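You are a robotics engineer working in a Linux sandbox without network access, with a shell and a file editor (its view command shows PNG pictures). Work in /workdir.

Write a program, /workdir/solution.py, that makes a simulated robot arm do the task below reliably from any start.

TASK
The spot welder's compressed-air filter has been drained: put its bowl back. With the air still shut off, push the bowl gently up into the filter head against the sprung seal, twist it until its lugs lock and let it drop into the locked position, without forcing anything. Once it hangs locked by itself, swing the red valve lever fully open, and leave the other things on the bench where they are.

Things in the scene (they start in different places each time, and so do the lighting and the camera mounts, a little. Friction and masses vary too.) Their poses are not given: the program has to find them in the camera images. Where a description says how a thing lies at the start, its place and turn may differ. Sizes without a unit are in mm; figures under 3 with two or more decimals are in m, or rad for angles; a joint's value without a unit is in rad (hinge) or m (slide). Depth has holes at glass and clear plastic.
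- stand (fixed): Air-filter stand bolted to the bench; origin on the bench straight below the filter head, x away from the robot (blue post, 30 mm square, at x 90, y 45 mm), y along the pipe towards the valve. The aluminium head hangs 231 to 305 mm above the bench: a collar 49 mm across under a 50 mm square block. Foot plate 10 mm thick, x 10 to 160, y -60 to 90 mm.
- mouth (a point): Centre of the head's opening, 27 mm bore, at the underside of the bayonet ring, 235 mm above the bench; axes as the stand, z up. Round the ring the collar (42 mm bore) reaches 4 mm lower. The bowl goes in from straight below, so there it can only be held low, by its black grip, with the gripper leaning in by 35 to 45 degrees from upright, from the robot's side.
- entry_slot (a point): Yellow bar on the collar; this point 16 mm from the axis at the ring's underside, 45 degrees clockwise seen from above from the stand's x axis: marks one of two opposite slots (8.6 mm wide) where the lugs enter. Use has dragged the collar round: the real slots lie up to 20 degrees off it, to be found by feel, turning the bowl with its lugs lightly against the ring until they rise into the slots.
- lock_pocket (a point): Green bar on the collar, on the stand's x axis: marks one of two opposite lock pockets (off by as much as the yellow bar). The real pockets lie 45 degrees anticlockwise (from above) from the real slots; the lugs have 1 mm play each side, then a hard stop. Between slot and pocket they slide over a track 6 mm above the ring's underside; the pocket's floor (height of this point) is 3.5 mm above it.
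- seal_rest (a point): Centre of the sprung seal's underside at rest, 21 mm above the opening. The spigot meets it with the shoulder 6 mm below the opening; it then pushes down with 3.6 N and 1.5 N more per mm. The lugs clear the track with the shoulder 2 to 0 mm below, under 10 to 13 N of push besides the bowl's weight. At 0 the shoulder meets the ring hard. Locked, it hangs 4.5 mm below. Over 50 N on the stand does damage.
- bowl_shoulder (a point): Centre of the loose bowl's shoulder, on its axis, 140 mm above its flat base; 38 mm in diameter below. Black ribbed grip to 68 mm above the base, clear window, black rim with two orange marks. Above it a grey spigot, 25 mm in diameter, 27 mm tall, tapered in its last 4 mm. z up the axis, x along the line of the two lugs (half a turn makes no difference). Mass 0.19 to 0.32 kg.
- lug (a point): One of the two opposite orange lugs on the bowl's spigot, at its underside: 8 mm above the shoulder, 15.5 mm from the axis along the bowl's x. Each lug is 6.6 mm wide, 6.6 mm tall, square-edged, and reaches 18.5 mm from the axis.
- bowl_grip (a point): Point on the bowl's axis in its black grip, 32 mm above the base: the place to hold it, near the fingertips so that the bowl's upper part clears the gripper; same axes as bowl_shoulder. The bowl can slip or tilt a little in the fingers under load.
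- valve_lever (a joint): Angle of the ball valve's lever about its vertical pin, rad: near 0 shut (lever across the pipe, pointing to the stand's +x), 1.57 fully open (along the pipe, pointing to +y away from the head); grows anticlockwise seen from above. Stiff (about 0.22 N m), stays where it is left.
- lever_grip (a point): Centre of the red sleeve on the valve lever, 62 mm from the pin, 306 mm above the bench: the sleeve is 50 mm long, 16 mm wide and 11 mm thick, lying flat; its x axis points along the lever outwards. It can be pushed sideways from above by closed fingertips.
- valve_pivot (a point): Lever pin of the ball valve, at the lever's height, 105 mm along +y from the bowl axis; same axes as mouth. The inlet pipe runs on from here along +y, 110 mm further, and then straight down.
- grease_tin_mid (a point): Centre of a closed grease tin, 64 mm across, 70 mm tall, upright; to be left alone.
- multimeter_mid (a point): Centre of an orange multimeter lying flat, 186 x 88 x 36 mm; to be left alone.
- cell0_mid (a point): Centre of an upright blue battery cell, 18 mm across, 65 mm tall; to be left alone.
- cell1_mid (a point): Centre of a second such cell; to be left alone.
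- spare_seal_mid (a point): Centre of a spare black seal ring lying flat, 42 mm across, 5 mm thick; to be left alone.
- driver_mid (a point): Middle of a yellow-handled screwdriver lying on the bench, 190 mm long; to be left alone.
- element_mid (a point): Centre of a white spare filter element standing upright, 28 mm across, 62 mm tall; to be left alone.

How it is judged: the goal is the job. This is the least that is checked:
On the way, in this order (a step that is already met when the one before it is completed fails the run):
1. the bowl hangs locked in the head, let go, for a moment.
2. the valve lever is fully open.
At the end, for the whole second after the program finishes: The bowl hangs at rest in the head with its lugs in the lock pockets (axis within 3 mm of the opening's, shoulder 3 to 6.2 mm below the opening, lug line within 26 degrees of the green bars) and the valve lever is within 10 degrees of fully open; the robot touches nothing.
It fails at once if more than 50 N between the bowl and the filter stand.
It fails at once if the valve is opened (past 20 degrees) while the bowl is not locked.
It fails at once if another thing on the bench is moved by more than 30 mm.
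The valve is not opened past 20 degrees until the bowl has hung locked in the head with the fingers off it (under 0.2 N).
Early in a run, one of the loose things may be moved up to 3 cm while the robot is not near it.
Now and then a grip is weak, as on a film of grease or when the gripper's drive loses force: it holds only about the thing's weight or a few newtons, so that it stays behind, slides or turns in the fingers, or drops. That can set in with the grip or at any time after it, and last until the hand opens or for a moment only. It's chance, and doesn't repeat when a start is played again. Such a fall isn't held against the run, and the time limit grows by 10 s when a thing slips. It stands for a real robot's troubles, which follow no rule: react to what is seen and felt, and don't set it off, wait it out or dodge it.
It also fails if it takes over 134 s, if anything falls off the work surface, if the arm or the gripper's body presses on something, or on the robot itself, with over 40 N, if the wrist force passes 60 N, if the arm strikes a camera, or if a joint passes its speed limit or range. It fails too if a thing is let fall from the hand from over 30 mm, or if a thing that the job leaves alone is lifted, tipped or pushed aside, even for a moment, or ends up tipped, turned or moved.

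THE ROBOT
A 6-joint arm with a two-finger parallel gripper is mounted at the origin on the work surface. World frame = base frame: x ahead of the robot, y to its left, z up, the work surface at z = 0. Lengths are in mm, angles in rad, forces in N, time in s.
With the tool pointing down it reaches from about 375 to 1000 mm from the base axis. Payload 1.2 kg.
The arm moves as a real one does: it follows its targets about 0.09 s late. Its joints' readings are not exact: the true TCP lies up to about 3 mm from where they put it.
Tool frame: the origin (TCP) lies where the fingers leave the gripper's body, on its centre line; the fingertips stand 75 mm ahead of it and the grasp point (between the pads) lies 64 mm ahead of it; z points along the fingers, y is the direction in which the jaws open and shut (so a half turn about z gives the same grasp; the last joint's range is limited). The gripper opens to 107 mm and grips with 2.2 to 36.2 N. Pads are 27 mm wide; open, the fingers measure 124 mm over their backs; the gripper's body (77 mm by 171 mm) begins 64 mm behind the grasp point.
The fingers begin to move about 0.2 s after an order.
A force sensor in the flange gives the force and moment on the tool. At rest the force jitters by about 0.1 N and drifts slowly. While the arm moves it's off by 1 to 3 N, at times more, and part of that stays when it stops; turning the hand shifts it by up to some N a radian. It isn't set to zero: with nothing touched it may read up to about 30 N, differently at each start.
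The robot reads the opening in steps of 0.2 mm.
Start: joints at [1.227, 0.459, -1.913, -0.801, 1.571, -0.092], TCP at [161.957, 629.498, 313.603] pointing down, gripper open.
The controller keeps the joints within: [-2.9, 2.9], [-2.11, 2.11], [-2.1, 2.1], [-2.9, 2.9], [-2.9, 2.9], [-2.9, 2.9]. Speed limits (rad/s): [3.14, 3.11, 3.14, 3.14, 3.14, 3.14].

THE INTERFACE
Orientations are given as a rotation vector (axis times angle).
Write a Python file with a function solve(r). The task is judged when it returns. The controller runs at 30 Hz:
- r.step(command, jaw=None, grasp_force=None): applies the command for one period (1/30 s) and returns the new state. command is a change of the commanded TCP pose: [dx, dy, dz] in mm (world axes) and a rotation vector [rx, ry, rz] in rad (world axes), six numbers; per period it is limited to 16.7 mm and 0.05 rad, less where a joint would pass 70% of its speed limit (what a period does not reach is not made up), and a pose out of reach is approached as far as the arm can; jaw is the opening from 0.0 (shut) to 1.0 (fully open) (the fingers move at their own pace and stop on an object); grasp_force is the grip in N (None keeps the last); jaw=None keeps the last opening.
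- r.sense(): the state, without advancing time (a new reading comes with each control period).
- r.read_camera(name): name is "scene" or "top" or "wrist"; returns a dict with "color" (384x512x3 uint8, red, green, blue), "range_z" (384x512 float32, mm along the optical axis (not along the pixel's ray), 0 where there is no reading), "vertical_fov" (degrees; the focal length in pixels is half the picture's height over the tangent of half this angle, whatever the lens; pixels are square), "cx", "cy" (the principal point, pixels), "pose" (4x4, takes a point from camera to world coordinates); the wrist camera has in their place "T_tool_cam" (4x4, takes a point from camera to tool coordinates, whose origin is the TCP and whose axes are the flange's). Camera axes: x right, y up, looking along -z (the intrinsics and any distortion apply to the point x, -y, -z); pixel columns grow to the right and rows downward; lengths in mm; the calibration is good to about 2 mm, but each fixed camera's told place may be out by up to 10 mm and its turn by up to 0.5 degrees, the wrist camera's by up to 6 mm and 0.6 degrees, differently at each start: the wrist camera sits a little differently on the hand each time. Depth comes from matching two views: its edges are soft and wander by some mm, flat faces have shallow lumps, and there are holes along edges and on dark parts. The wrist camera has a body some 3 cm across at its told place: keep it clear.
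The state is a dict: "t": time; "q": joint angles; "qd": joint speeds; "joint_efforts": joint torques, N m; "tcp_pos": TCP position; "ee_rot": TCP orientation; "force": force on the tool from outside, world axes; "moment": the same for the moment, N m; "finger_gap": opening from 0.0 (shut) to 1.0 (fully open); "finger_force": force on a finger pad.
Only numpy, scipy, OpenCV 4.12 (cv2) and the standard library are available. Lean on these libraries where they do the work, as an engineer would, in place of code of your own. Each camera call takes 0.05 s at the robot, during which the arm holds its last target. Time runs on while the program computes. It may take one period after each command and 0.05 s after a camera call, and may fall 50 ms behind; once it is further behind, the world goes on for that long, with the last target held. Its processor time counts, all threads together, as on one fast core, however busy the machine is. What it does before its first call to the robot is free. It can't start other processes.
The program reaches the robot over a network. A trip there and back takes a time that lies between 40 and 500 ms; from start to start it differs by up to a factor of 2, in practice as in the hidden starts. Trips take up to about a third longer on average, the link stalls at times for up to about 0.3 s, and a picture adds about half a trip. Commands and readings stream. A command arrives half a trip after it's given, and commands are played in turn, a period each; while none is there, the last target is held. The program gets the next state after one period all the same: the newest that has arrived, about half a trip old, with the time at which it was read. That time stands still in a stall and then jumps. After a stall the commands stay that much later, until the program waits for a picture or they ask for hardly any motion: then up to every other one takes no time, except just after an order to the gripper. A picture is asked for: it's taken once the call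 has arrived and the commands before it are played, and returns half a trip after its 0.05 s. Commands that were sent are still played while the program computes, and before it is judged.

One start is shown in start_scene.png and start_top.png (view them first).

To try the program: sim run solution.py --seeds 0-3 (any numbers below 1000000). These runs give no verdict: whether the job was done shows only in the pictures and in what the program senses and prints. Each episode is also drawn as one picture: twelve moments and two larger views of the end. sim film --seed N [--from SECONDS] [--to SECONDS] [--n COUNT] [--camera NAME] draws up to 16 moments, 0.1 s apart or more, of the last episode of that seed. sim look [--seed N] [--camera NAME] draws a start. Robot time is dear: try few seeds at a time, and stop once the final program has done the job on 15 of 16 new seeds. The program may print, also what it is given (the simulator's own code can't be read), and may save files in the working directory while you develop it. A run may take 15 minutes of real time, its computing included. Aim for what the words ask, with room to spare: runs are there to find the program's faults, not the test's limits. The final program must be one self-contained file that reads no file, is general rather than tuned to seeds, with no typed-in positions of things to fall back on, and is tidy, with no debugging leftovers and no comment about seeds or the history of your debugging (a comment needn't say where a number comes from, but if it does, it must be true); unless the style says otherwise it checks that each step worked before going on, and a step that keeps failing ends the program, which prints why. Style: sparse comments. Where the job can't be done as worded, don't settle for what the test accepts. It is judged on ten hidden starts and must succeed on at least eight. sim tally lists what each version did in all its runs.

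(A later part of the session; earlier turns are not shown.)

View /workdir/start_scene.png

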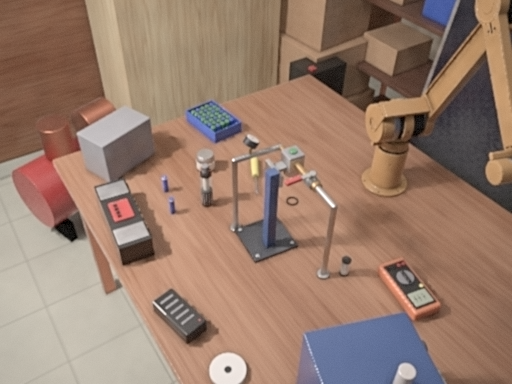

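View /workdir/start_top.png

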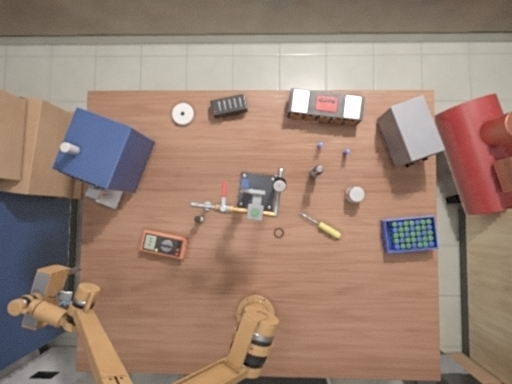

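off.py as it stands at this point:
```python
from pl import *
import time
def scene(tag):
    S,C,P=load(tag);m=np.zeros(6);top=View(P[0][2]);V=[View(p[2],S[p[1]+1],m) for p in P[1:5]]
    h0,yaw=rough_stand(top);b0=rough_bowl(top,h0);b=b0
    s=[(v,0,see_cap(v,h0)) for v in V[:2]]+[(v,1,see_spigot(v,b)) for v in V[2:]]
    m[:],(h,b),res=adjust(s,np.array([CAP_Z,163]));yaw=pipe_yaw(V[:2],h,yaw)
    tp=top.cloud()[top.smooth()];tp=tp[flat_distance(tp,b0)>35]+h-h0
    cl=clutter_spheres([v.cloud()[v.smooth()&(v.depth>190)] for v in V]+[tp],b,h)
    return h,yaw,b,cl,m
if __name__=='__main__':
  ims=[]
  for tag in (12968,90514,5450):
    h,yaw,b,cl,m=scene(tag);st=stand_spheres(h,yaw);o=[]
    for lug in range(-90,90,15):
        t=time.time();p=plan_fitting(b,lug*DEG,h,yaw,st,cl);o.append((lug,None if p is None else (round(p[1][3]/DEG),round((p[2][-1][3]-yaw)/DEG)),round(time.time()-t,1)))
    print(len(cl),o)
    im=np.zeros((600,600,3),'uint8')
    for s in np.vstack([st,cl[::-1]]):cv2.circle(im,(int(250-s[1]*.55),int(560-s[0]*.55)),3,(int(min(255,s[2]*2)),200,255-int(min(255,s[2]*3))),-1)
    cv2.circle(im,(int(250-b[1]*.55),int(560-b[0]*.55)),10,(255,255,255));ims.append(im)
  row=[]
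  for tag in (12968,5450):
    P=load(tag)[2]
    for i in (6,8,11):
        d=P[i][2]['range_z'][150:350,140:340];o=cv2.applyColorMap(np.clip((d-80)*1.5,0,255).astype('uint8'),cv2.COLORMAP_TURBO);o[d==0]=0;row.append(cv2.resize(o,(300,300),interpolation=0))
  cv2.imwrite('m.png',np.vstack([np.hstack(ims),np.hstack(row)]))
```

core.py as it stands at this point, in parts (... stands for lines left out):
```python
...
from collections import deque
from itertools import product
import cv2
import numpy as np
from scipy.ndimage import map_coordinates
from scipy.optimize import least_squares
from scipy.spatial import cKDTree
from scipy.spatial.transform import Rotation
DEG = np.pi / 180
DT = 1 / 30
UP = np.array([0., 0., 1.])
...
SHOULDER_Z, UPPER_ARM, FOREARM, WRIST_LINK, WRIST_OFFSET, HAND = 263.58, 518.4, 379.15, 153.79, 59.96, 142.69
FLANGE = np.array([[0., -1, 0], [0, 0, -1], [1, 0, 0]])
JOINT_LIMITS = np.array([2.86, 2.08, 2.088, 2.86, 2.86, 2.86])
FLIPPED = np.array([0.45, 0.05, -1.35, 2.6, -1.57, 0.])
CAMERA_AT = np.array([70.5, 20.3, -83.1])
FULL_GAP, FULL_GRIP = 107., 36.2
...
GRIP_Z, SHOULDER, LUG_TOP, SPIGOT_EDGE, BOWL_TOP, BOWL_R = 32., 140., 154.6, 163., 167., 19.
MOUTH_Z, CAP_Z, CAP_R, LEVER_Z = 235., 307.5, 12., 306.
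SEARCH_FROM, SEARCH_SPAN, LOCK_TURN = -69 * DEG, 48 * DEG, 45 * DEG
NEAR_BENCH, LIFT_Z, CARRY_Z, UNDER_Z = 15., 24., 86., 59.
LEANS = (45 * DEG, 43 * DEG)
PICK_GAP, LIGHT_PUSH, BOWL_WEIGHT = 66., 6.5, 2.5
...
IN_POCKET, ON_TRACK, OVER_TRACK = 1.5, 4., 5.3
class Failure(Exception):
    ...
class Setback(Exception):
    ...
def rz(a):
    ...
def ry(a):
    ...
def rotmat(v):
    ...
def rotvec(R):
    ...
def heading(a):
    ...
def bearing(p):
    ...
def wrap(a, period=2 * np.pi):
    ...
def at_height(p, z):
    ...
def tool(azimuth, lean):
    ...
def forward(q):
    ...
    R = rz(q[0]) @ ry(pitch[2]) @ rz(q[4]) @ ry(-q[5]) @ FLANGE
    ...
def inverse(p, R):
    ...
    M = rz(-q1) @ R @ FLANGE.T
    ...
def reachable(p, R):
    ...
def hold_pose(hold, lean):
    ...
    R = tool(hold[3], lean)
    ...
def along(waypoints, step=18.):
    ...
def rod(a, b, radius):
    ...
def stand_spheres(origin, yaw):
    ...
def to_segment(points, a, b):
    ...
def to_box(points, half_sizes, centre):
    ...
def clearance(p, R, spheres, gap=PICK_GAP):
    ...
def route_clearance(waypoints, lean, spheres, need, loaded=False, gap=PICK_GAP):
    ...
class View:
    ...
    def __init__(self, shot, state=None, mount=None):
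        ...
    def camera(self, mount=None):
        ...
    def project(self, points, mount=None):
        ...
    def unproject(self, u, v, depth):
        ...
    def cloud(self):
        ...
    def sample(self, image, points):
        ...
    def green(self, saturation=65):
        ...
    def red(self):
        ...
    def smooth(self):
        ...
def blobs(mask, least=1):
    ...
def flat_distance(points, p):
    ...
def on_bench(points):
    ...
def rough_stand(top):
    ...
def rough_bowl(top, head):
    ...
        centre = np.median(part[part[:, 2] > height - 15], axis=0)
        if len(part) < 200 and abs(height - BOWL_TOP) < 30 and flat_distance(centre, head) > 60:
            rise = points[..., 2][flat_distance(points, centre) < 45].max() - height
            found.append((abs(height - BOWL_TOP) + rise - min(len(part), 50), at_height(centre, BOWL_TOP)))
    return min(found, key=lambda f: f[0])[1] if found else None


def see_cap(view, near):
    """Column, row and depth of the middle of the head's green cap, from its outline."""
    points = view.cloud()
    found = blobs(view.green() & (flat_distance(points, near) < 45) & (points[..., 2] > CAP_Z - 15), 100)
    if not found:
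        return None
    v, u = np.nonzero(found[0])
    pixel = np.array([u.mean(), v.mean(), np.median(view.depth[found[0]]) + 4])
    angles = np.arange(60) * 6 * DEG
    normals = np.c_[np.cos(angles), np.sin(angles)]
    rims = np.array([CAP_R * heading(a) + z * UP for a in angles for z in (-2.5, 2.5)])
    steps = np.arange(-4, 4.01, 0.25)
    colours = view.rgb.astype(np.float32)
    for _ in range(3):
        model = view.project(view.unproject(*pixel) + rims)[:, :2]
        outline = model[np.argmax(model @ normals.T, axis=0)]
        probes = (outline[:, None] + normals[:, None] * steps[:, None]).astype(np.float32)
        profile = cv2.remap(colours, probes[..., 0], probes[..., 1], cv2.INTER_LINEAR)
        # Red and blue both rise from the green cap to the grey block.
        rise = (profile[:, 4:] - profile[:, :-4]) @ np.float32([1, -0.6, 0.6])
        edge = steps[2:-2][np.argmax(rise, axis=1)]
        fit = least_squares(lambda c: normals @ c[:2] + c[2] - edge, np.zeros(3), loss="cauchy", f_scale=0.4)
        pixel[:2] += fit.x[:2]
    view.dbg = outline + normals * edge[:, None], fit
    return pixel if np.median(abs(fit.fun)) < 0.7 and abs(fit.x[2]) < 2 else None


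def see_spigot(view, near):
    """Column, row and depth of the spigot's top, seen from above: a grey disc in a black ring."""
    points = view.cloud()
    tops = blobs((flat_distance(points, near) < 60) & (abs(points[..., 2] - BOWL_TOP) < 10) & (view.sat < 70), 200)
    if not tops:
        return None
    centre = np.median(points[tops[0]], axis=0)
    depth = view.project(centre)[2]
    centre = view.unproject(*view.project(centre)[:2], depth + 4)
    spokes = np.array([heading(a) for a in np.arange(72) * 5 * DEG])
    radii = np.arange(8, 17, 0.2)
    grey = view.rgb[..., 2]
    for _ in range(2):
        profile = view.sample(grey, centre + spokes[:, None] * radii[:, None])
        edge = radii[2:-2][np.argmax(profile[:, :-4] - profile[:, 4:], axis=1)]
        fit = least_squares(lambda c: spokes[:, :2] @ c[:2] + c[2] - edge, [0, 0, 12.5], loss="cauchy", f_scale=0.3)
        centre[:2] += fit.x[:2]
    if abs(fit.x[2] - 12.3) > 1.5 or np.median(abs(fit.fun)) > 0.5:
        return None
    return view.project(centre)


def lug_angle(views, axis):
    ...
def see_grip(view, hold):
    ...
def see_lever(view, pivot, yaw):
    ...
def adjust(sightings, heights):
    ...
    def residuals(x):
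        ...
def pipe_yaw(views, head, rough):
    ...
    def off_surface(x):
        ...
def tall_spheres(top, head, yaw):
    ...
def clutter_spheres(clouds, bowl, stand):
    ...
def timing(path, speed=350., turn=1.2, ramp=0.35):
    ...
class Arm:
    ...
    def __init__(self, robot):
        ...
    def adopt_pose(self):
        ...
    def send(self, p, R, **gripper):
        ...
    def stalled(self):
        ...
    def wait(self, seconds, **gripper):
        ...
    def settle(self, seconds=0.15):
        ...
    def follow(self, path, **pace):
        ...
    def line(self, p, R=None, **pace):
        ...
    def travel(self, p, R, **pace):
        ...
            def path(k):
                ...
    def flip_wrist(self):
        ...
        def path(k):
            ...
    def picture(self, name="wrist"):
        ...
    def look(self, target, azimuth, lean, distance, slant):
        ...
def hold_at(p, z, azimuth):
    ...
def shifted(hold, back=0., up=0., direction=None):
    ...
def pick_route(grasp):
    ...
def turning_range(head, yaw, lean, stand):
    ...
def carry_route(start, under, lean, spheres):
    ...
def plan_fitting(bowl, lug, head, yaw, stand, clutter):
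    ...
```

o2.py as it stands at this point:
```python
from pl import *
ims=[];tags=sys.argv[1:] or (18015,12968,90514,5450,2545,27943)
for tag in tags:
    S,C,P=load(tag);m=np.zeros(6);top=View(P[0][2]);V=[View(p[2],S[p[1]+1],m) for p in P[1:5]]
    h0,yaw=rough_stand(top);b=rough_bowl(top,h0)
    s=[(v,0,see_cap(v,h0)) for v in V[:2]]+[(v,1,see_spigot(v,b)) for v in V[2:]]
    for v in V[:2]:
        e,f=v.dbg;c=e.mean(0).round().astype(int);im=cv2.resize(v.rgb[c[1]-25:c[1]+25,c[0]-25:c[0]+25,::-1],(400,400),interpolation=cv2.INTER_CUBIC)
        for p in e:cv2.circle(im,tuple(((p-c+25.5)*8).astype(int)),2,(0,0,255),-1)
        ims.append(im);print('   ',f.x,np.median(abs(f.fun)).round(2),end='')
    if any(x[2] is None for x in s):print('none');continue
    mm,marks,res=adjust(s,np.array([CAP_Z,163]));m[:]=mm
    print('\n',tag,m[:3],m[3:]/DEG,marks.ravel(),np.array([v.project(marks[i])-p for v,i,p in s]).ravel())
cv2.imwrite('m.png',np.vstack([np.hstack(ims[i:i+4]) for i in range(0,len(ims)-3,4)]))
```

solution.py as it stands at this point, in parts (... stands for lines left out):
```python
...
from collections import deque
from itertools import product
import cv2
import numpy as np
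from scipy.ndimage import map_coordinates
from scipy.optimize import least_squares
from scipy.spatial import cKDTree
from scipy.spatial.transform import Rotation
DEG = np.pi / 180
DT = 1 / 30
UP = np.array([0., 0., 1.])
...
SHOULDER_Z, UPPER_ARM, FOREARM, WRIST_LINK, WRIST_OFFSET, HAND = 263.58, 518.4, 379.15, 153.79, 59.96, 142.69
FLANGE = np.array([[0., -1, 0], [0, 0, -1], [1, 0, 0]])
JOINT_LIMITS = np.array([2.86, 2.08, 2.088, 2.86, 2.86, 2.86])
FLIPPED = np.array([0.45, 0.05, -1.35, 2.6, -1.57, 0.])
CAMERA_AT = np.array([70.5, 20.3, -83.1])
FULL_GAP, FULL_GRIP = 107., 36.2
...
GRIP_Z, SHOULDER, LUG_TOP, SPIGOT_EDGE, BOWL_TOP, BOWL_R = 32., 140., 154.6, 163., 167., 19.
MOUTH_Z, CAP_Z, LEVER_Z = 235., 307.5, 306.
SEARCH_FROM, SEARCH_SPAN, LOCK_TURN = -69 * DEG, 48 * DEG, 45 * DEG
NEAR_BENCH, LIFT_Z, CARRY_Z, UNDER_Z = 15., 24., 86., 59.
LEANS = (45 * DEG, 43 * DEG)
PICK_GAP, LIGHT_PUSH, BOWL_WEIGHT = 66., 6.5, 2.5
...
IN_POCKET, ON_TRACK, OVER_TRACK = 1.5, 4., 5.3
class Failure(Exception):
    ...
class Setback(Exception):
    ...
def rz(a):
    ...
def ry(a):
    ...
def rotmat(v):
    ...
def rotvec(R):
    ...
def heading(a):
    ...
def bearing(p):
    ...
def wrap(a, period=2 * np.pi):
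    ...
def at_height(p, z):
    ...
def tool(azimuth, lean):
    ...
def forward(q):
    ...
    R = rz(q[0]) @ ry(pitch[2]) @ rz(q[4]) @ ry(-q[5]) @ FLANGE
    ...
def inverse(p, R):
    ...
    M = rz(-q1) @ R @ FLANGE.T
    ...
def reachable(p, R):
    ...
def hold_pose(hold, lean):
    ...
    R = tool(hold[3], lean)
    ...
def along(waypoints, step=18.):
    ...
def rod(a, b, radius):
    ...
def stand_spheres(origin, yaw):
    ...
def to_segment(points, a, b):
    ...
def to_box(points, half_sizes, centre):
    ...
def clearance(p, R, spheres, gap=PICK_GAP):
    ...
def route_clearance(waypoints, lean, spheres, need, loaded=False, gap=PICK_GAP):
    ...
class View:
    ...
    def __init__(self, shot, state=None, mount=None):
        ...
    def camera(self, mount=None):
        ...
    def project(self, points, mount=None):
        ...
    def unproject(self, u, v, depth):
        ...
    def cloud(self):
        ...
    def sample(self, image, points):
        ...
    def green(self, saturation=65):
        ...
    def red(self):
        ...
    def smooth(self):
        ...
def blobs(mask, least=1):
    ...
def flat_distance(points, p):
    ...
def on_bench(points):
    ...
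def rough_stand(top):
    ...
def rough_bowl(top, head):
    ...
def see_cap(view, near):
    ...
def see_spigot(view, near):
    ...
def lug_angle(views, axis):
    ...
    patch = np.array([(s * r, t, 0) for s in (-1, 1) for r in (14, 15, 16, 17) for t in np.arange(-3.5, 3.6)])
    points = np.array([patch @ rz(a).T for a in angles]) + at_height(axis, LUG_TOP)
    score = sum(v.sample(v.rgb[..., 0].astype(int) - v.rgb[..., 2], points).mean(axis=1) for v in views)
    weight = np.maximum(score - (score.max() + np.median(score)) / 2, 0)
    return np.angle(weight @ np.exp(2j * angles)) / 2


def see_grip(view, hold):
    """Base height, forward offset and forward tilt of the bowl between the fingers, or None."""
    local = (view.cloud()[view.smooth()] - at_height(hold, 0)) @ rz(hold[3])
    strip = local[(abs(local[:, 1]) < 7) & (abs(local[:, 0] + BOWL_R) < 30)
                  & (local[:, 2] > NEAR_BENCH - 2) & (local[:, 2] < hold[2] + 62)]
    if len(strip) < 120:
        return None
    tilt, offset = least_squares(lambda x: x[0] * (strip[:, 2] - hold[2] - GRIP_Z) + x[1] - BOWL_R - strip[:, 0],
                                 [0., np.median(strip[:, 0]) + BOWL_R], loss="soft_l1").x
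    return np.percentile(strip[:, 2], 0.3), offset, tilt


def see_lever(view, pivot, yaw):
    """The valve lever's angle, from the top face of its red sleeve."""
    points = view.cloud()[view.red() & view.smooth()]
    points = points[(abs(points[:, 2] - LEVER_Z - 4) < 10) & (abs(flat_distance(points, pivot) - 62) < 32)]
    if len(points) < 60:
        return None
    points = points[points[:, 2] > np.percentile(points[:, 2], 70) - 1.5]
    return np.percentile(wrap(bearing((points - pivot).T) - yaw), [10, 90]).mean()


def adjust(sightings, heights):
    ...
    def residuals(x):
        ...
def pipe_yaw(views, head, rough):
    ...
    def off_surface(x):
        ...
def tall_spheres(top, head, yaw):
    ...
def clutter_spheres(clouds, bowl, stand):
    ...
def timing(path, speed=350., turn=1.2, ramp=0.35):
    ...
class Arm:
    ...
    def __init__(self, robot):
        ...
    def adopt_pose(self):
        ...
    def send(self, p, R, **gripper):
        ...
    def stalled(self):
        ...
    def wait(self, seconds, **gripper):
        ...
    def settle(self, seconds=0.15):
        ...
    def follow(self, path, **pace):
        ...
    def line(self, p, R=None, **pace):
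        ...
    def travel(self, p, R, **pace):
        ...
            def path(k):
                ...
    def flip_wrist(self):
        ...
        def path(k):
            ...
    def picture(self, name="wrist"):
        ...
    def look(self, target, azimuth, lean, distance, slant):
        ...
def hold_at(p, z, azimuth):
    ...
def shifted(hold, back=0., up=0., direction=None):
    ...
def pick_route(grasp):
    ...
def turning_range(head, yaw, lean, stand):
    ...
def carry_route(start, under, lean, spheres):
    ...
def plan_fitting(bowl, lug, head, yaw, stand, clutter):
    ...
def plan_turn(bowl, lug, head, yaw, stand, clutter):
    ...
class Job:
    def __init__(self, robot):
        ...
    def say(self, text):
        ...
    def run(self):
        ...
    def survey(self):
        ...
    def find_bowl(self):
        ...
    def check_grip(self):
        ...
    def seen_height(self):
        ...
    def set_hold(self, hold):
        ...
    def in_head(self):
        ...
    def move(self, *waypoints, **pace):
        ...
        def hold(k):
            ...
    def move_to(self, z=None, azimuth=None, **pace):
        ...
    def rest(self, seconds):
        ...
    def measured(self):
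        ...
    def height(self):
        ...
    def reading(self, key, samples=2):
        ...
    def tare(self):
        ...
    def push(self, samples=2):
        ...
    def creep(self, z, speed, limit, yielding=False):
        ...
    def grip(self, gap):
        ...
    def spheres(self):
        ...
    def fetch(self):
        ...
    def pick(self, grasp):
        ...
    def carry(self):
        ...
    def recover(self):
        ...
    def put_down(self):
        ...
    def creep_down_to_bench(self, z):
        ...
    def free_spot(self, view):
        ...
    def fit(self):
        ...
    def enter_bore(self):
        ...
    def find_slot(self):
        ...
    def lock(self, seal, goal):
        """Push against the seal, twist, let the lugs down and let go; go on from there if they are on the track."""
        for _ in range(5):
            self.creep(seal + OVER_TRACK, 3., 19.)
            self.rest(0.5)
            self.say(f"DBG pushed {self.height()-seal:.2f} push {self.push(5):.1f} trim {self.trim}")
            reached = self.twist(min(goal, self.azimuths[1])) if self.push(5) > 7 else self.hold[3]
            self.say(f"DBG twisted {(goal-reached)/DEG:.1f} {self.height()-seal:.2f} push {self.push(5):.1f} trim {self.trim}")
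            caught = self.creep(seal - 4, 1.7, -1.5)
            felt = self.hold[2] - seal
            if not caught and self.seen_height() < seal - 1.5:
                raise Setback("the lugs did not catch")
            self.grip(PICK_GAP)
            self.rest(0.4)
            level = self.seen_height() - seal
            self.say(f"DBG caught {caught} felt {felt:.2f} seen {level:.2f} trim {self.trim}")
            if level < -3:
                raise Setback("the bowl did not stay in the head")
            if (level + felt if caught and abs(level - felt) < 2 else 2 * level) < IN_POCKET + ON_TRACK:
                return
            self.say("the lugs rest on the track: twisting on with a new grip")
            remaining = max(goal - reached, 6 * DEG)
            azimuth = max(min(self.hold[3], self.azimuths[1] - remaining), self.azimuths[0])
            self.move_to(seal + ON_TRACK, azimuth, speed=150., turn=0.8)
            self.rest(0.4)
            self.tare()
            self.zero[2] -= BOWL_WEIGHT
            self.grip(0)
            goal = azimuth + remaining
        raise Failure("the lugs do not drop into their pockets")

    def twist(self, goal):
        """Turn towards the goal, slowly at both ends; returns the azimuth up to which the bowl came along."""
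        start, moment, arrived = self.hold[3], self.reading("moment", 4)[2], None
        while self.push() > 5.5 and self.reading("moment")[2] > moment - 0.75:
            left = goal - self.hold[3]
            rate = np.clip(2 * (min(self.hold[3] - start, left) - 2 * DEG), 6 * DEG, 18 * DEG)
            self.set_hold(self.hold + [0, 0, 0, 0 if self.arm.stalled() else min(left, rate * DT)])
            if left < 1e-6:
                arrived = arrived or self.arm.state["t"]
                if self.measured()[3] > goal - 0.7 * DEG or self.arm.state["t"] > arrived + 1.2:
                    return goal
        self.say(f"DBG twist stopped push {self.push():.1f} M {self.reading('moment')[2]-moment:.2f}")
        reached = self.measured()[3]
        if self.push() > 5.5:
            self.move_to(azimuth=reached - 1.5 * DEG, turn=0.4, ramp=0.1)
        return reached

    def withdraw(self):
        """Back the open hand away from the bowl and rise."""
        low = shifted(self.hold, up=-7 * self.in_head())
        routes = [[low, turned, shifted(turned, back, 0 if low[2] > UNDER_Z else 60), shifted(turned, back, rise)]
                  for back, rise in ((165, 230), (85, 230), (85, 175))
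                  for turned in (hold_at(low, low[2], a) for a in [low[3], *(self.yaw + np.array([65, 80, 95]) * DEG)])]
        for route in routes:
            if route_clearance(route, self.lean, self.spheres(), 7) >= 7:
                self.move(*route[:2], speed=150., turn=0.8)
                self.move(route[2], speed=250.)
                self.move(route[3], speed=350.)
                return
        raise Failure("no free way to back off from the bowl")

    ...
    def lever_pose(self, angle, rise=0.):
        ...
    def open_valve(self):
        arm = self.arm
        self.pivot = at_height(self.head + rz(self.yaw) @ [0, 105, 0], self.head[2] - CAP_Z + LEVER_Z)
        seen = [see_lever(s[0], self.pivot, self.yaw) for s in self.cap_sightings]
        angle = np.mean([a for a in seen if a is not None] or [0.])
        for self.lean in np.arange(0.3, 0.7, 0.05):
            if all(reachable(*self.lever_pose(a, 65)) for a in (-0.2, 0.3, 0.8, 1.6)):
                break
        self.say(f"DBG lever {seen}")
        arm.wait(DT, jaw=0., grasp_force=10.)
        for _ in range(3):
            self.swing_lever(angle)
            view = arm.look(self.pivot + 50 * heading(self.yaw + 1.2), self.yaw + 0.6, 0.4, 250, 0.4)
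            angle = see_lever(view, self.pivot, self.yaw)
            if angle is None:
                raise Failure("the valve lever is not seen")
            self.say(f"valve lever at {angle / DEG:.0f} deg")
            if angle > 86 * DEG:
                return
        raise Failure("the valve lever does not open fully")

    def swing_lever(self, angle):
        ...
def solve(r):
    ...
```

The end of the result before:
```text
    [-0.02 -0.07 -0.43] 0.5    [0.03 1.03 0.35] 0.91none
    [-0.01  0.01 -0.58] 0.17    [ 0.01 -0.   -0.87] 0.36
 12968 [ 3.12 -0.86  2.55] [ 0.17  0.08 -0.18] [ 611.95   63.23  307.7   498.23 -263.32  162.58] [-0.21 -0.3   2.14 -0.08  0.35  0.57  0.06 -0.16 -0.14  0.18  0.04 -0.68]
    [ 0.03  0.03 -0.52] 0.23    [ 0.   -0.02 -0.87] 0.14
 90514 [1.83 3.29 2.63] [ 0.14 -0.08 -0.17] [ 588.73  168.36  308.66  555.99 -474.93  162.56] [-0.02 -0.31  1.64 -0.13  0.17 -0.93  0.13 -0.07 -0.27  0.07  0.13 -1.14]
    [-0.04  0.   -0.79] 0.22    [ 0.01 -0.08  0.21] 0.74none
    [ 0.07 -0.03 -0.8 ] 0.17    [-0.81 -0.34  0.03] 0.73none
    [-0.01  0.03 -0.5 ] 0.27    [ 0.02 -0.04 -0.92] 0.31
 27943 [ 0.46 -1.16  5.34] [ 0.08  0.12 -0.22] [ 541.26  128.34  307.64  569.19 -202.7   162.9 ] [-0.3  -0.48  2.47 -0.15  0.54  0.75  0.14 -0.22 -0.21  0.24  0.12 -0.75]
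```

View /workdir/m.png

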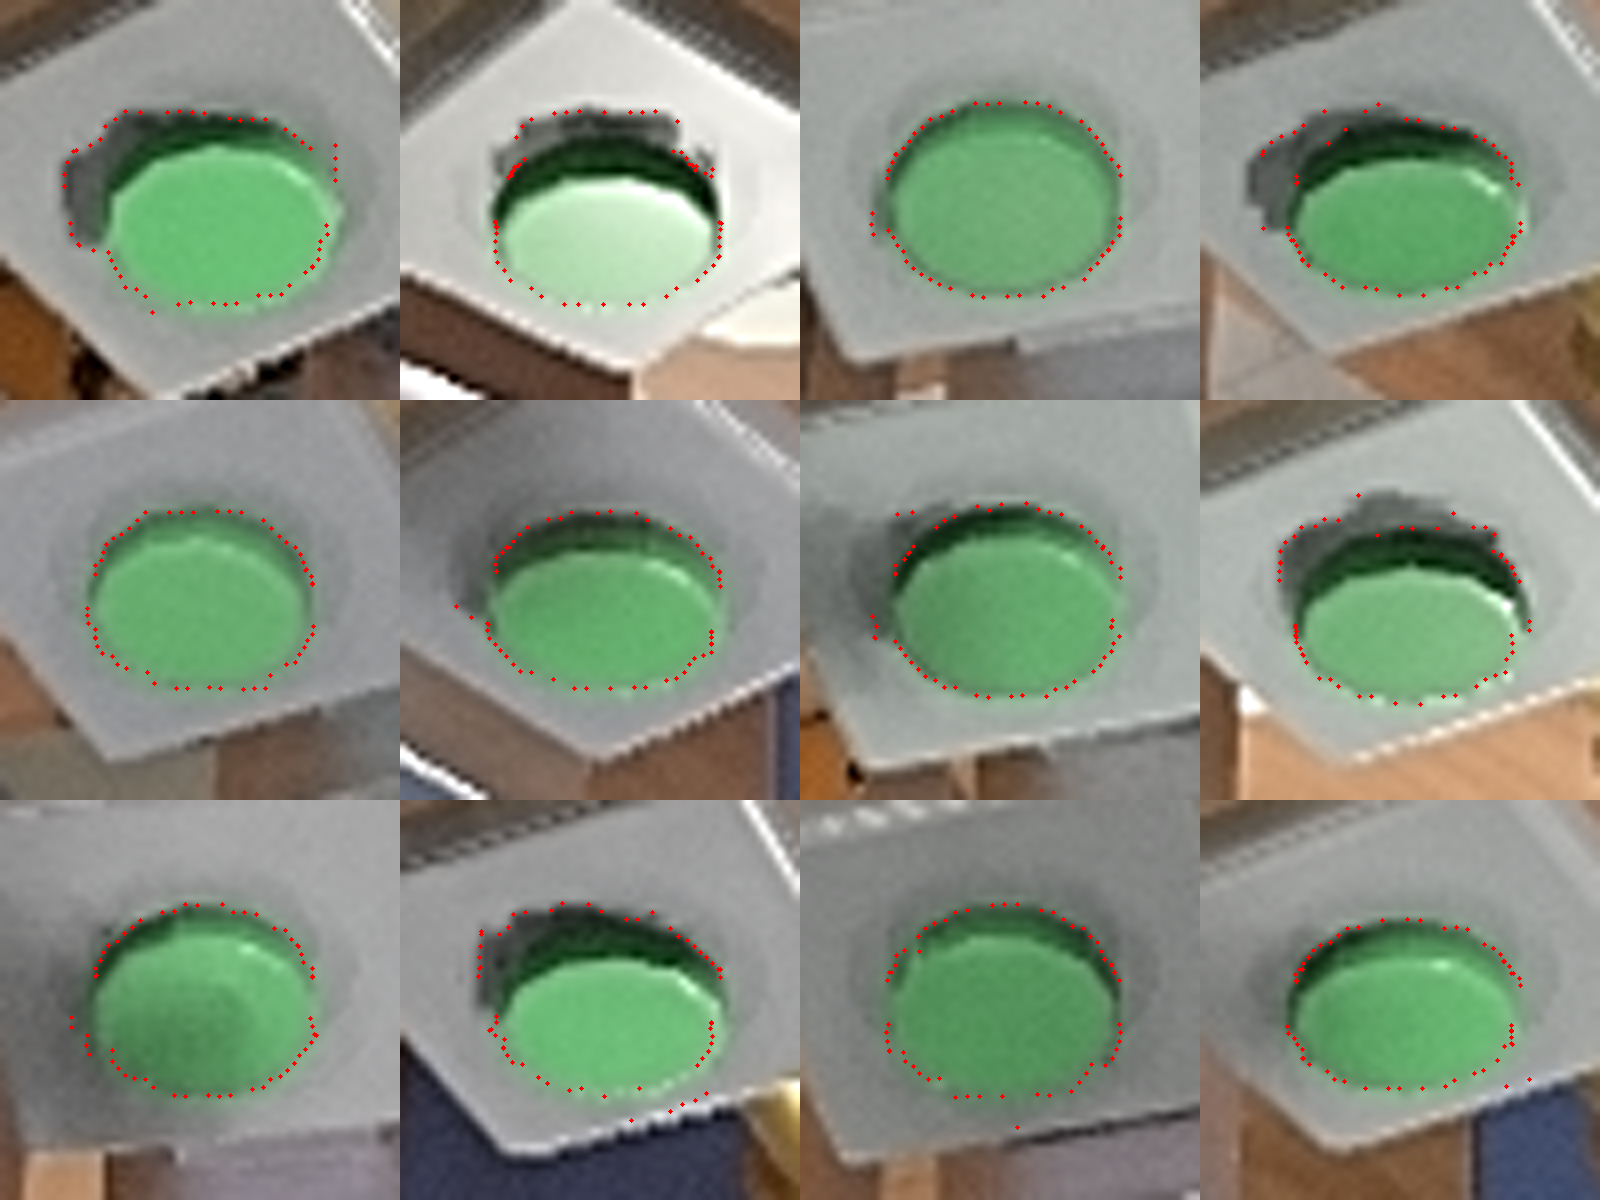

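```bash
cd /workdir; python3 - <<'E'
s=open('core.py').read()
a=s.index('def see_cap');b=s.index('def see_spigot')
s=s[:a]+'''def see_cap(view, near):
    """Column, row and depth of the middle of the head's green cap, from its outline."""
    points = view.cloud()
    found = blobs(view.green(35) & (flat_distance(points, near) < 45) & (points[..., 2] > CAP_Z - 15), 100)
    if not found:
        return None
    v, u = np.nonzero(found[0])
    depth = np.median(view.depth[found[0]]) + 4
    rough = view.unproject(u.mean(), v.mean(), depth)
    spokes = np.array([heading(a) for a in np.arange(72) * 5 * DEG])
    radii = np.arange(4, 24, 0.1)
    probes = rough + spokes[:, None] * radii[:, None]
    # Greenness relative to brightness is much the same in shade and in light, and nil in shadows on the block.
    profile = view.sample(view.rgb @ np.float32([-0.5, 1, -0.5]) / (view.val + 60.), probes)
    inside, outside = np.percentile(profile[:, radii < 10], 20), np.median(profile[:, radii > 18])
    edge = np.argmax((profile < outside + 0.4 * (inside - outside)) & (radii > 9), axis=1)
    outline = view.project(probes[np.arange(len(spokes)), edge])[:, :2].astype(np.float32)
    centre, _, _ = cv2.fitEllipse(outline)
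    view.dbg = outline, radii[edge], inside, outside
    width = np.ptp(outline[:, 0]) * depth / view.focal
    return np.r_[centre, depth] if abs(width - 2 * CAP_R) < 3 else None


'''+s[b:]
open('core.py','w').write(s)
s=open('o2.py').read()
s=s.replace("e,f=v.dbg","e,f,i_,o_=v.dbg").replace("f.x,np.median(abs(f.fun)).round(2)","np.array([f.min(),f.max(),i_,o_])")
open('o2.py','w').write(s)
E
python3 o2.py
```

View /workdir/m.png

```text
    [12.3  15.1   0.29  0.01]    [ 9.1  17.7   0.11  0.01]
 18015 [0.04 0.2  2.77] [ 0.06  0.06 -0.19] [ 578.54   -7.37  307.45  548.69 -349.32  162.89] [-0.21 -0.27  2.24 -0.05  0.36  0.47  0.07 -0.16  0.17  0.16  0.06 -1.13]
    [12.1  15.1   0.24  0.01]    [11.7  15.8   0.26  0.02]
 12968 [ 3.18 -0.77  2.21] [ 0.15  0.06 -0.11] [ 611.61   63.62  308.    498.24 -263.28  162.74] [-0.11 -0.22  1.58 -0.06  0.2   0.13  0.04 -0.09  0.02  0.1   0.03 -0.52]
    [12.   15.3   0.26 -0.  ]    [11.9  15.8   0.25 -0.  ]
 90514 [2.02 3.4  2.37] [ 0.11 -0.12 -0.1 ] [ 588.31  168.64  308.96  556.04 -474.84  162.46] [ 0.08 -0.27  0.86 -0.15  0.05 -1.49  0.14 -0.01  0.07  0.01  0.13 -0.89]
    [12.1  14.7   0.25  0.02]    [ 9.6  16.3   0.21  0.02]
 5450 [ 4.13 -1.23 -0.4 ] [ 0.18  0.06 -0.06] [ 545.41   52.77  307.59  450.42 -277.04  162.39] [-0.11 -0.15  1.42 -0.02  0.19  0.2  -0.02 -0.11 -0.46  0.11 -0.01 -0.93]
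    [12.1  14.6   0.27 -0.  ]    [11.9  16.3   0.26 -0.  ]
 2545 [-3.15 -1.63 -1.03] [-0.06  0.06 -0.  ] [ 464.13  136.47  306.76  394.17 -126.32  162.21] [-0.16 -0.05  2.    0.08  0.22  0.04 -0.03 -0.06 -0.63  0.07 -0.03 -0.81]
    [12.   15.    0.28  0.01]    [11.9  16.1   0.28  0.01]
 27943 [ 0.51 -1.13  4.92] [ 0.07  0.11 -0.2 ] [ 540.97  128.35  307.82  569.18 -202.66  163.09] [-0.23 -0.47  1.98 -0.18  0.48  0.22  0.16 -0.18  0.02  0.19  0.13 -0.54]
```

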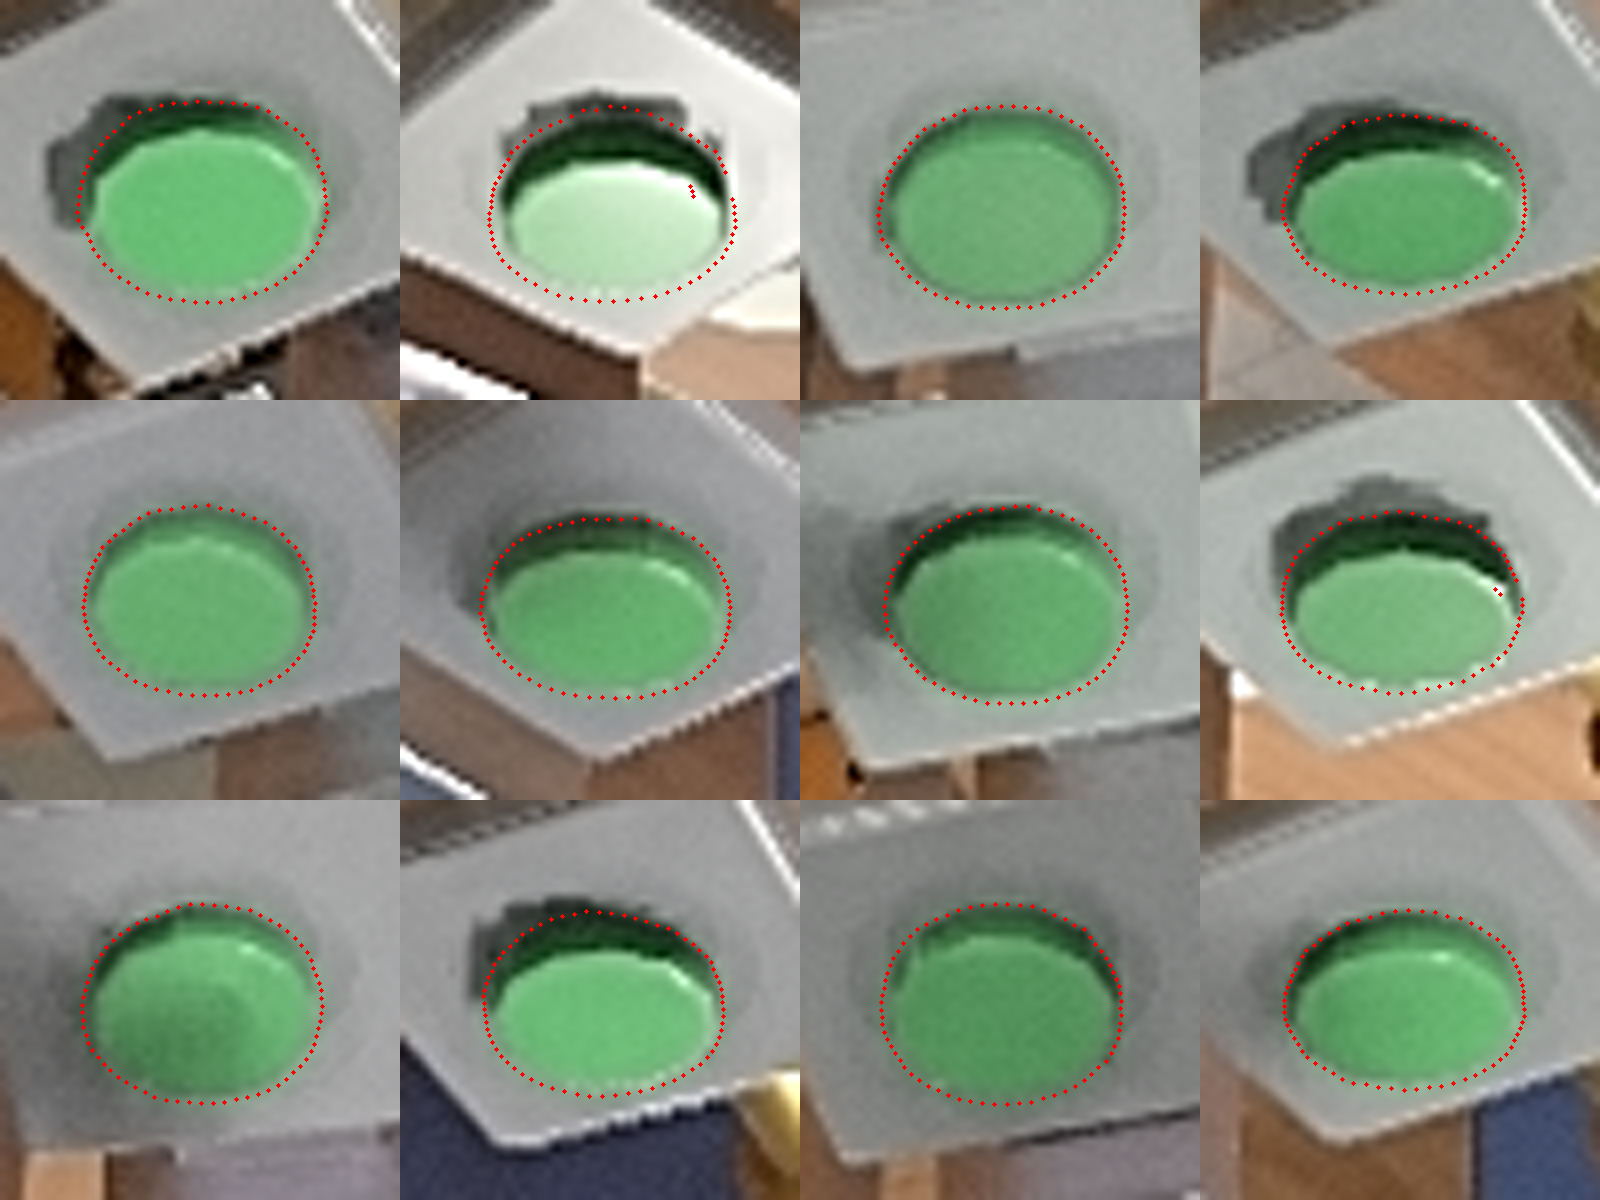

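```bash
cd /workdir; python3 - <<'E'
s=open('core.py').read()
s=s.replace('''    centre, _, _ = cv2.fitEllipse(outline)
    view.dbg = outline, radii[edge], inside, outside
''','''    hull = cv2.moments(cv2.convexHull(outline))
''').replace("np.r_[centre, depth] if",'np.array([hull["m10"] / hull["m00"], hull["m01"] / hull["m00"], depth + 1]) if')
a=s.index('def see_grip');b=s.index('def see_lever')
s=s[:a]+'''def see_grip(view, hold):
    """Base height, forward offset and forward tilt of the bowl between the fingers, or None."""
    local = (view.cloud()[view.smooth()] - at_height(hold, 0)) @ rz(hold[3])
    strip = local[(abs(local[:, 1]) < 7) & (abs(local[:, 0] + BOWL_R) < 30)
                  & (local[:, 2] > NEAR_BENCH - 2) & (local[:, 2] < hold[2] + 62)]
    if len(strip) < 120:
        return None
    strip = strip[np.argsort(strip[:, 2])]
    strip = max(np.split(strip, np.nonzero(strip[4:, 2] - strip[:-4, 2] > 2.5)[0] + 2), key=len)
    strip = strip[strip[:, 2] < strip[0, 2] + 62]
    if len(strip) < 120:
        return None
    fit = least_squares(lambda x: x[0] * (strip[:, 2] - hold[2] - GRIP_Z) + x[1] - BOWL_R - strip[:, 0],
                        [0., np.median(strip[:, 0]) + BOWL_R], loss="soft_l1")
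    return np.percentile(strip[abs(fit.fun) < 3, 2], 0.5), fit.x[1], fit.x[0]


'''+s[b:]
open('core.py','w').write(s)
s=open('job.py').read()
s=s.replace('''self.twist(min(goal, self.azimuths[1]))''','''self.twist(min(goal, self.azimuths[1]), seal)''')
s=s.replace('''    def twist(self, goal):''','''    def twist(self, goal, seal):''')
s=s.replace('''            self.set_hold(self.hold + [0, 0, 0, 0 if self.arm.stalled() else min(left, rate * DT)])
''','''            ease = 0.12 * (np.clip(self.push(), 10.5, 13.5) - self.push())
            z = np.clip(self.hold[2] + ease * DT, seal + ON_TRACK - 0.3, seal + OVER_TRACK + 0.6)
            self.set_hold(self.hold if self.arm.stalled() else hold_at(self.hold, z, self.hold[3] + min(left, rate * DT)))
''')
a=s.index('        routes = [[low');b=s.index('            if route_clearance(route, self.lean, self.spheres(), 7)')
s=s[:a]+'''        azimuths = [low[3], *sorted(self.yaw + np.arange(20, 96, 15) * DEG, key=lambda a: abs(a - low[3]))]
        for (back, rise), azimuth, unturn in product(((165, 230), (85, 230), (85, 175)), azimuths, (0, 0.6)):
            turned = hold_at(low, low[2], azimuth)
            away = shifted(turned, back, 0 if low[2] > UNDER_Z else 60)
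            route = [low, turned, away, shifted(turned, back, rise) - [0, 0, 0, unturn * (azimuth - bearing(low))]]
'''+s[b:]
s=s.replace("angle > 86 * DEG","angle > 87 * DEG")
open('job.py','w').write(s)
E
cat core.py job.py > solution.py; cat solution.py devwrap.py > dev.py; python3 - <<'E'
import sys;sys.path.insert(0,'/workdir')
from off import *
for tag in (2545,18015):
    h,yaw,b,cl,m=scene(tag);S,C,P=load(tag);print(h)
    for p in P[5:-1]:
        s=S[min(p[1]+1,len(S)-1)];R=rotmat(s['ee_rot']);p0,R0=hold_pose(np.zeros(4),45*DEG);H=np.r_[s['tcp_pos']-R@R0.T@p0,bearing(R[:,2])]
        g=see_grip(View(p[2],s,m),H);print(H,g and np.array([g[0]-H[2],g[1],g[2]/DEG]))
E
sim run dev.py --seeds 3,4,7,8,9,10
```

```text
[464.22 136.48 306.84]
[ 394.36 -126.43   23.84    0.88] [ 1.47 -0.43 -0.03]
[485.43  77.74  58.74   0.7 ] [ 1.   -0.39  0.08]
[485.42  77.99  58.75   0.7 ] [ 1.2  -0.37  0.11]
[466.39  37.23  58.71   0.7 ] [ 1.29 -0.42  0.11]
[466.48  37.17  -1.25   0.7 ] [14.57 -0.57 -0.05]
[466.32  37.15  23.87   0.7 ] [ 1.85 -0.48 -0.18]
[466.42  37.15  58.88   0.7 ] [ 2.25 -0.49 -0.26]
[464.26 136.17  83.41   0.89] [ 2.62 -0.44  0.03]
[464.06 136.8   89.84   1.67] [ 1.89  0.44 -0.12]
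[578.52  -7.38 307.56]
[ 548.76 -349.99   23.92   -0.09] [ 3.24  0.1  -0.35]
[539.83 -59.91  58.75   0.29] [ 3.67  0.06 -0.33]
[578.55 -11.21  65.96   0.29] [ 3.84  0.08 -0.28]
[582.73 -10.05  66.55   0.29] [ 3.73  0.03 -0.71]
[575.77 -12.16  66.33   0.29] [ 4.29  0.05 -0.39]
[577.35  -7.59  83.01   0.52] [ 3.61  0.17 -0.02]
seed 3: ran (69.57 s, 0.47 s of it while the program computed)
  peaks (forces smoothed over 0.04 s; joint_speed as a share of its limit): {'wrist_N': 21.11, 'joint_speed': 0.51}
  printed:
      14.1 s  head at [578.5  -7.5], turned 2 deg; bowl at [ 548.6 -349.5], lugs at -88 deg
      14.1 s  DBG plan lean 45 az -4 psi 15 [-10.  95.]
      20.7 s  DBG grip [ 3.66  0.36 -0.35] ff 36.2
      24.2 s  DBG grip [ 3.15  0.33 -0.37] ff 36.2
      35.8 s  DBG ring 80.52
      36.8 s  DBG grip [ 3.79  0.37 -0.34] ff 36.2
      39.9 s  the lugs are in the slots DBG seal 88.64 psi 12.4 xy [0. 0.]
      43.0 s  DBG pushed 5.20 push 15.5 trim [0.   0.   0.07]
      47.5 s  DBG twisted 0.0 4.66 push 11.7 trim [-0.21  0.52  1.56]
      54.0 s  DBG caught True felt 0.58 seen 0.27 trim [-0.24  0.16  0.19]
      54.0 s  the bowl hangs locked
      56.5 s  DBG lever [np.float64(0.07208035278607806), np.float64(-0.07423067055345456)]
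      64.5 s  DBG lever end 90.6
      67.5 s  valve lever at 92 deg
      67.5 s  done: the bowl is locked and the valve is open
    log 18015 t 67.8667
seed 4: ran (69.58 s, 0.24 s of it while the program computed)
  peaks (forces smoothed over 0.04 s; joint_speed as a share of its limit): {'wrist_N': 25.55, 'joint_speed': 0.55}
  printed:
      13.6 s  head at [522.7  59.5], turned -10 deg; bowl at [ 561.3 -283.9], lugs at -72 deg
      13.6 s  DBG plan lean 45 az 12 psi 15 [  0. 110.]
      20.2 s  DBG grip [ 1.96  1.07 -0.3 ] ff 36.2
      23.8 s  DBG grip [ 2.38  1.09 -0.38] ff 36.2
      35.6 s  DBG ring 81.74
      36.5 s  DBG grip [ 2.37  1.08 -0.38] ff 36.2
      39.9 s  the lugs are in the slots DBG seal 89.79 psi 7.6 xy [0. 0.]
      42.7 s  DBG pushed 5.20 push 10.7 trim [0.   0.   0.02]
      47.1 s  DBG twisted 0.0 4.99 push 22.1 trim [-0.09  0.02  0.73]
      53.0 s  DBG caught True felt 0.17 seen -0.03 trim [-0.09  0.02 -0.08]
      53.0 s  the bowl hangs locked
      55.5 s  DBG lever [np.float64(0.08264566506408388), np.float64(0.0013236538732456712)]
      64.6 s  DBG lever end 91.9
      67.7 s  valve lever at 93 deg
      67.7 s  done: the bowl is locked and the valve is open
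    log 92391 t 67.9583
seed 7: ran (70.89 s, 0.5 s of it while the program computed)
  peaks (forces smoothed over 0.04 s; joint_speed as a share of its limit): {'wrist_N': 24.16, 'joint_speed': 0.52}
  printed:
      13.7 s  head at [570.1  95.5], turned -6 deg; bowl at [ 516.3 -296.2], lugs at -24 deg
      13.7 s  DBG plan lean 45 az 50 psi 5 [  0. 110.]
      20.8 s  DBG grip [ 1.96 -0.35 -0.12] ff 36.2
      25.8 s  DBG grip [ 2.06 -0.3  -0.09] ff 36.2
      37.8 s  DBG ring 82.26
      38.7 s  DBG grip [ 2.12 -0.31 -0.68] ff 36.2
      42.0 s  the lugs are in the slots DBG seal 90.55 psi 9.1 xy [0. 0.]
      45.0 s  DBG pushed 5.13 push 12.0 trim [0.   0.   0.06]
      49.4 s  DBG twisted 0.0 5.12 push 19.0 trim [-0.07  0.    0.46]
      55.1 s  DBG caught True felt 0.31 seen 0.55 trim [-0.07  0.    0.12]
      55.1 s  the bowl hangs locked
      57.6 s  DBG lever [np.float64(0.07156931142055654), np.float64(-0.03867235945738208)]
      66.0 s  DBG lever end 90.6
      69.0 s  valve lever at 91 deg
      69.0 s  done: the bowl is locked and the valve is open
    log 86305 t 69.325
seed 8: ran (68.65 s, 0.33 s of it while the program computed)
  peaks (forces smoothed over 0.04 s; joint_speed as a share of its limit): {'wrist_N': 22.85, 'joint_speed': 0.53}
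  printed:
      13.2 s  head at [534.6 131.8], turned 7 deg; bowl at [ 540.7 -255.3], lugs at -63 deg
      13.2 s  DBG plan lean 45 az 16 psi 10 [-10. 110.]
      19.5 s  DBG grip [ 2.75 -0.04 -0.12] ff 36.2
      23.3 s  DBG grip [ 2.82 -0.14 -0.08] ff 36.2
      35.2 s  DBG ring 81.34
      36.0 s  DBG grip [ 3.04 -0.11  0.17] ff 36.2
      39.0 s  the lugs are in the slots DBG seal 89.48 psi 13.6 xy [0. 0.]
      41.9 s  DBG pushed 5.11 push 17.3 trim [0.   0.   0.06]
      46.5 s  DBG twisted 0.0 4.59 push 12.8 trim [-0.01  0.    2.22]
      52.8 s  DBG caught True felt 0.46 seen 0.60 trim [-0.08  0.06  0.03]
      52.8 s  the bowl hangs locked
      55.3 s  DBG lever [np.float64(0.05120915417691099), np.float64(-0.04112943385393772)]
      63.9 s  DBG lever end 91.0
      66.8 s  valve lever at 91 deg
      66.8 s  done: the bowl is locked and the valve is open
    log 24456 t 67.125
seed 9: ran (10.37 s)
  peaks (forces smoothed over 0.04 s; joint_speed as a share of its limit): {'wrist_N': 2.12, 'joint_speed': 0.51}
  printed:
       8.5 s  stopped: no free way to the next pose
    log 5490 t 8.75
seed 10: ran (89.74 s, 0.57 s of it while the program computed)
  peaks (forces smoothed over 0.04 s; joint_speed as a share of its limit): {'wrist_N': 28.64, 'joint_speed': 0.52}
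  printed:
      13.7 s  head at [631.5 -62.8], turned -8 deg; bowl at [ 470.4 -359.1], lugs at -40 deg
      13.7 s  DBG plan lean 45 az 39 psi 10 [-10.  90.]
      20.8 s  DBG grip [-7.6   0.08  0.49] ff 36.2
      20.8 s  the bowl has slid in the fingers: taking a new grip
      21.6 s  DBG put_down [ 470.45 -359.05   24.      0.67] (np.float64(16.33443729409634), np.float64(0.08731471628997017), np.float64(0.004042201451530153))
      34.6 s  head at [631.7 -62.7], turned -9 deg; bowl at [ 426.3 -354.4], lugs at -40 deg
      34.6 s  DBG plan lean 45 az 39 psi 10 [-10.  90.]
      41.5 s  DBG grip [1.61 1.44 0.31] ff 36.2
      45.3 s  DBG grip [2.15 1.34 0.41] ff 36.2
      57.6 s  DBG ring 82.65
      58.4 s  DBG grip [1.93 1.47 0.06] ff 36.2
      61.5 s  the lugs are in the slots DBG seal 90.42 psi 7.1 xy [0. 0.]
      64.2 s  DBG pushed 5.16 push 10.9 trim [0.   0.   0.03]
      68.1 s  DBG twist stopped push 17.1 M -0.75
      68.3 s  DBG twisted 3.4 5.10 push 19.4 trim [-0.21  0.12  0.78]
      74.2 s  DBG caught True felt 0.38 seen 0.33 trim [-0.13  0.08  0.02]
      74.2 s  the bowl hangs locked
      76.7 s  DBG lever [np.float64(0.05828920644634983), np.float64(-0.0318900845015736)]
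      84.8 s  DBG lever end 90.5
      87.8 s  valve lever at 92 deg
      87.8 s  done: the bowl is locked and the valve is open
    log 29701 t 88.075
seed 3 drawn, picture: /workdir/pics/film_32_3.png
seed 4 drawn, picture: /workdir/pics/film_32_4.png
seed 7 drawn, picture: /workdir/pics/film_32_7.png
seed 8 drawn, picture: /workdir/pics/film_32_8.png
seed 9 drawn, picture: /workdir/pics/film_32_9.png
seed 10 drawn, picture: /workdir/pics/film_32_10.png
6 run
```

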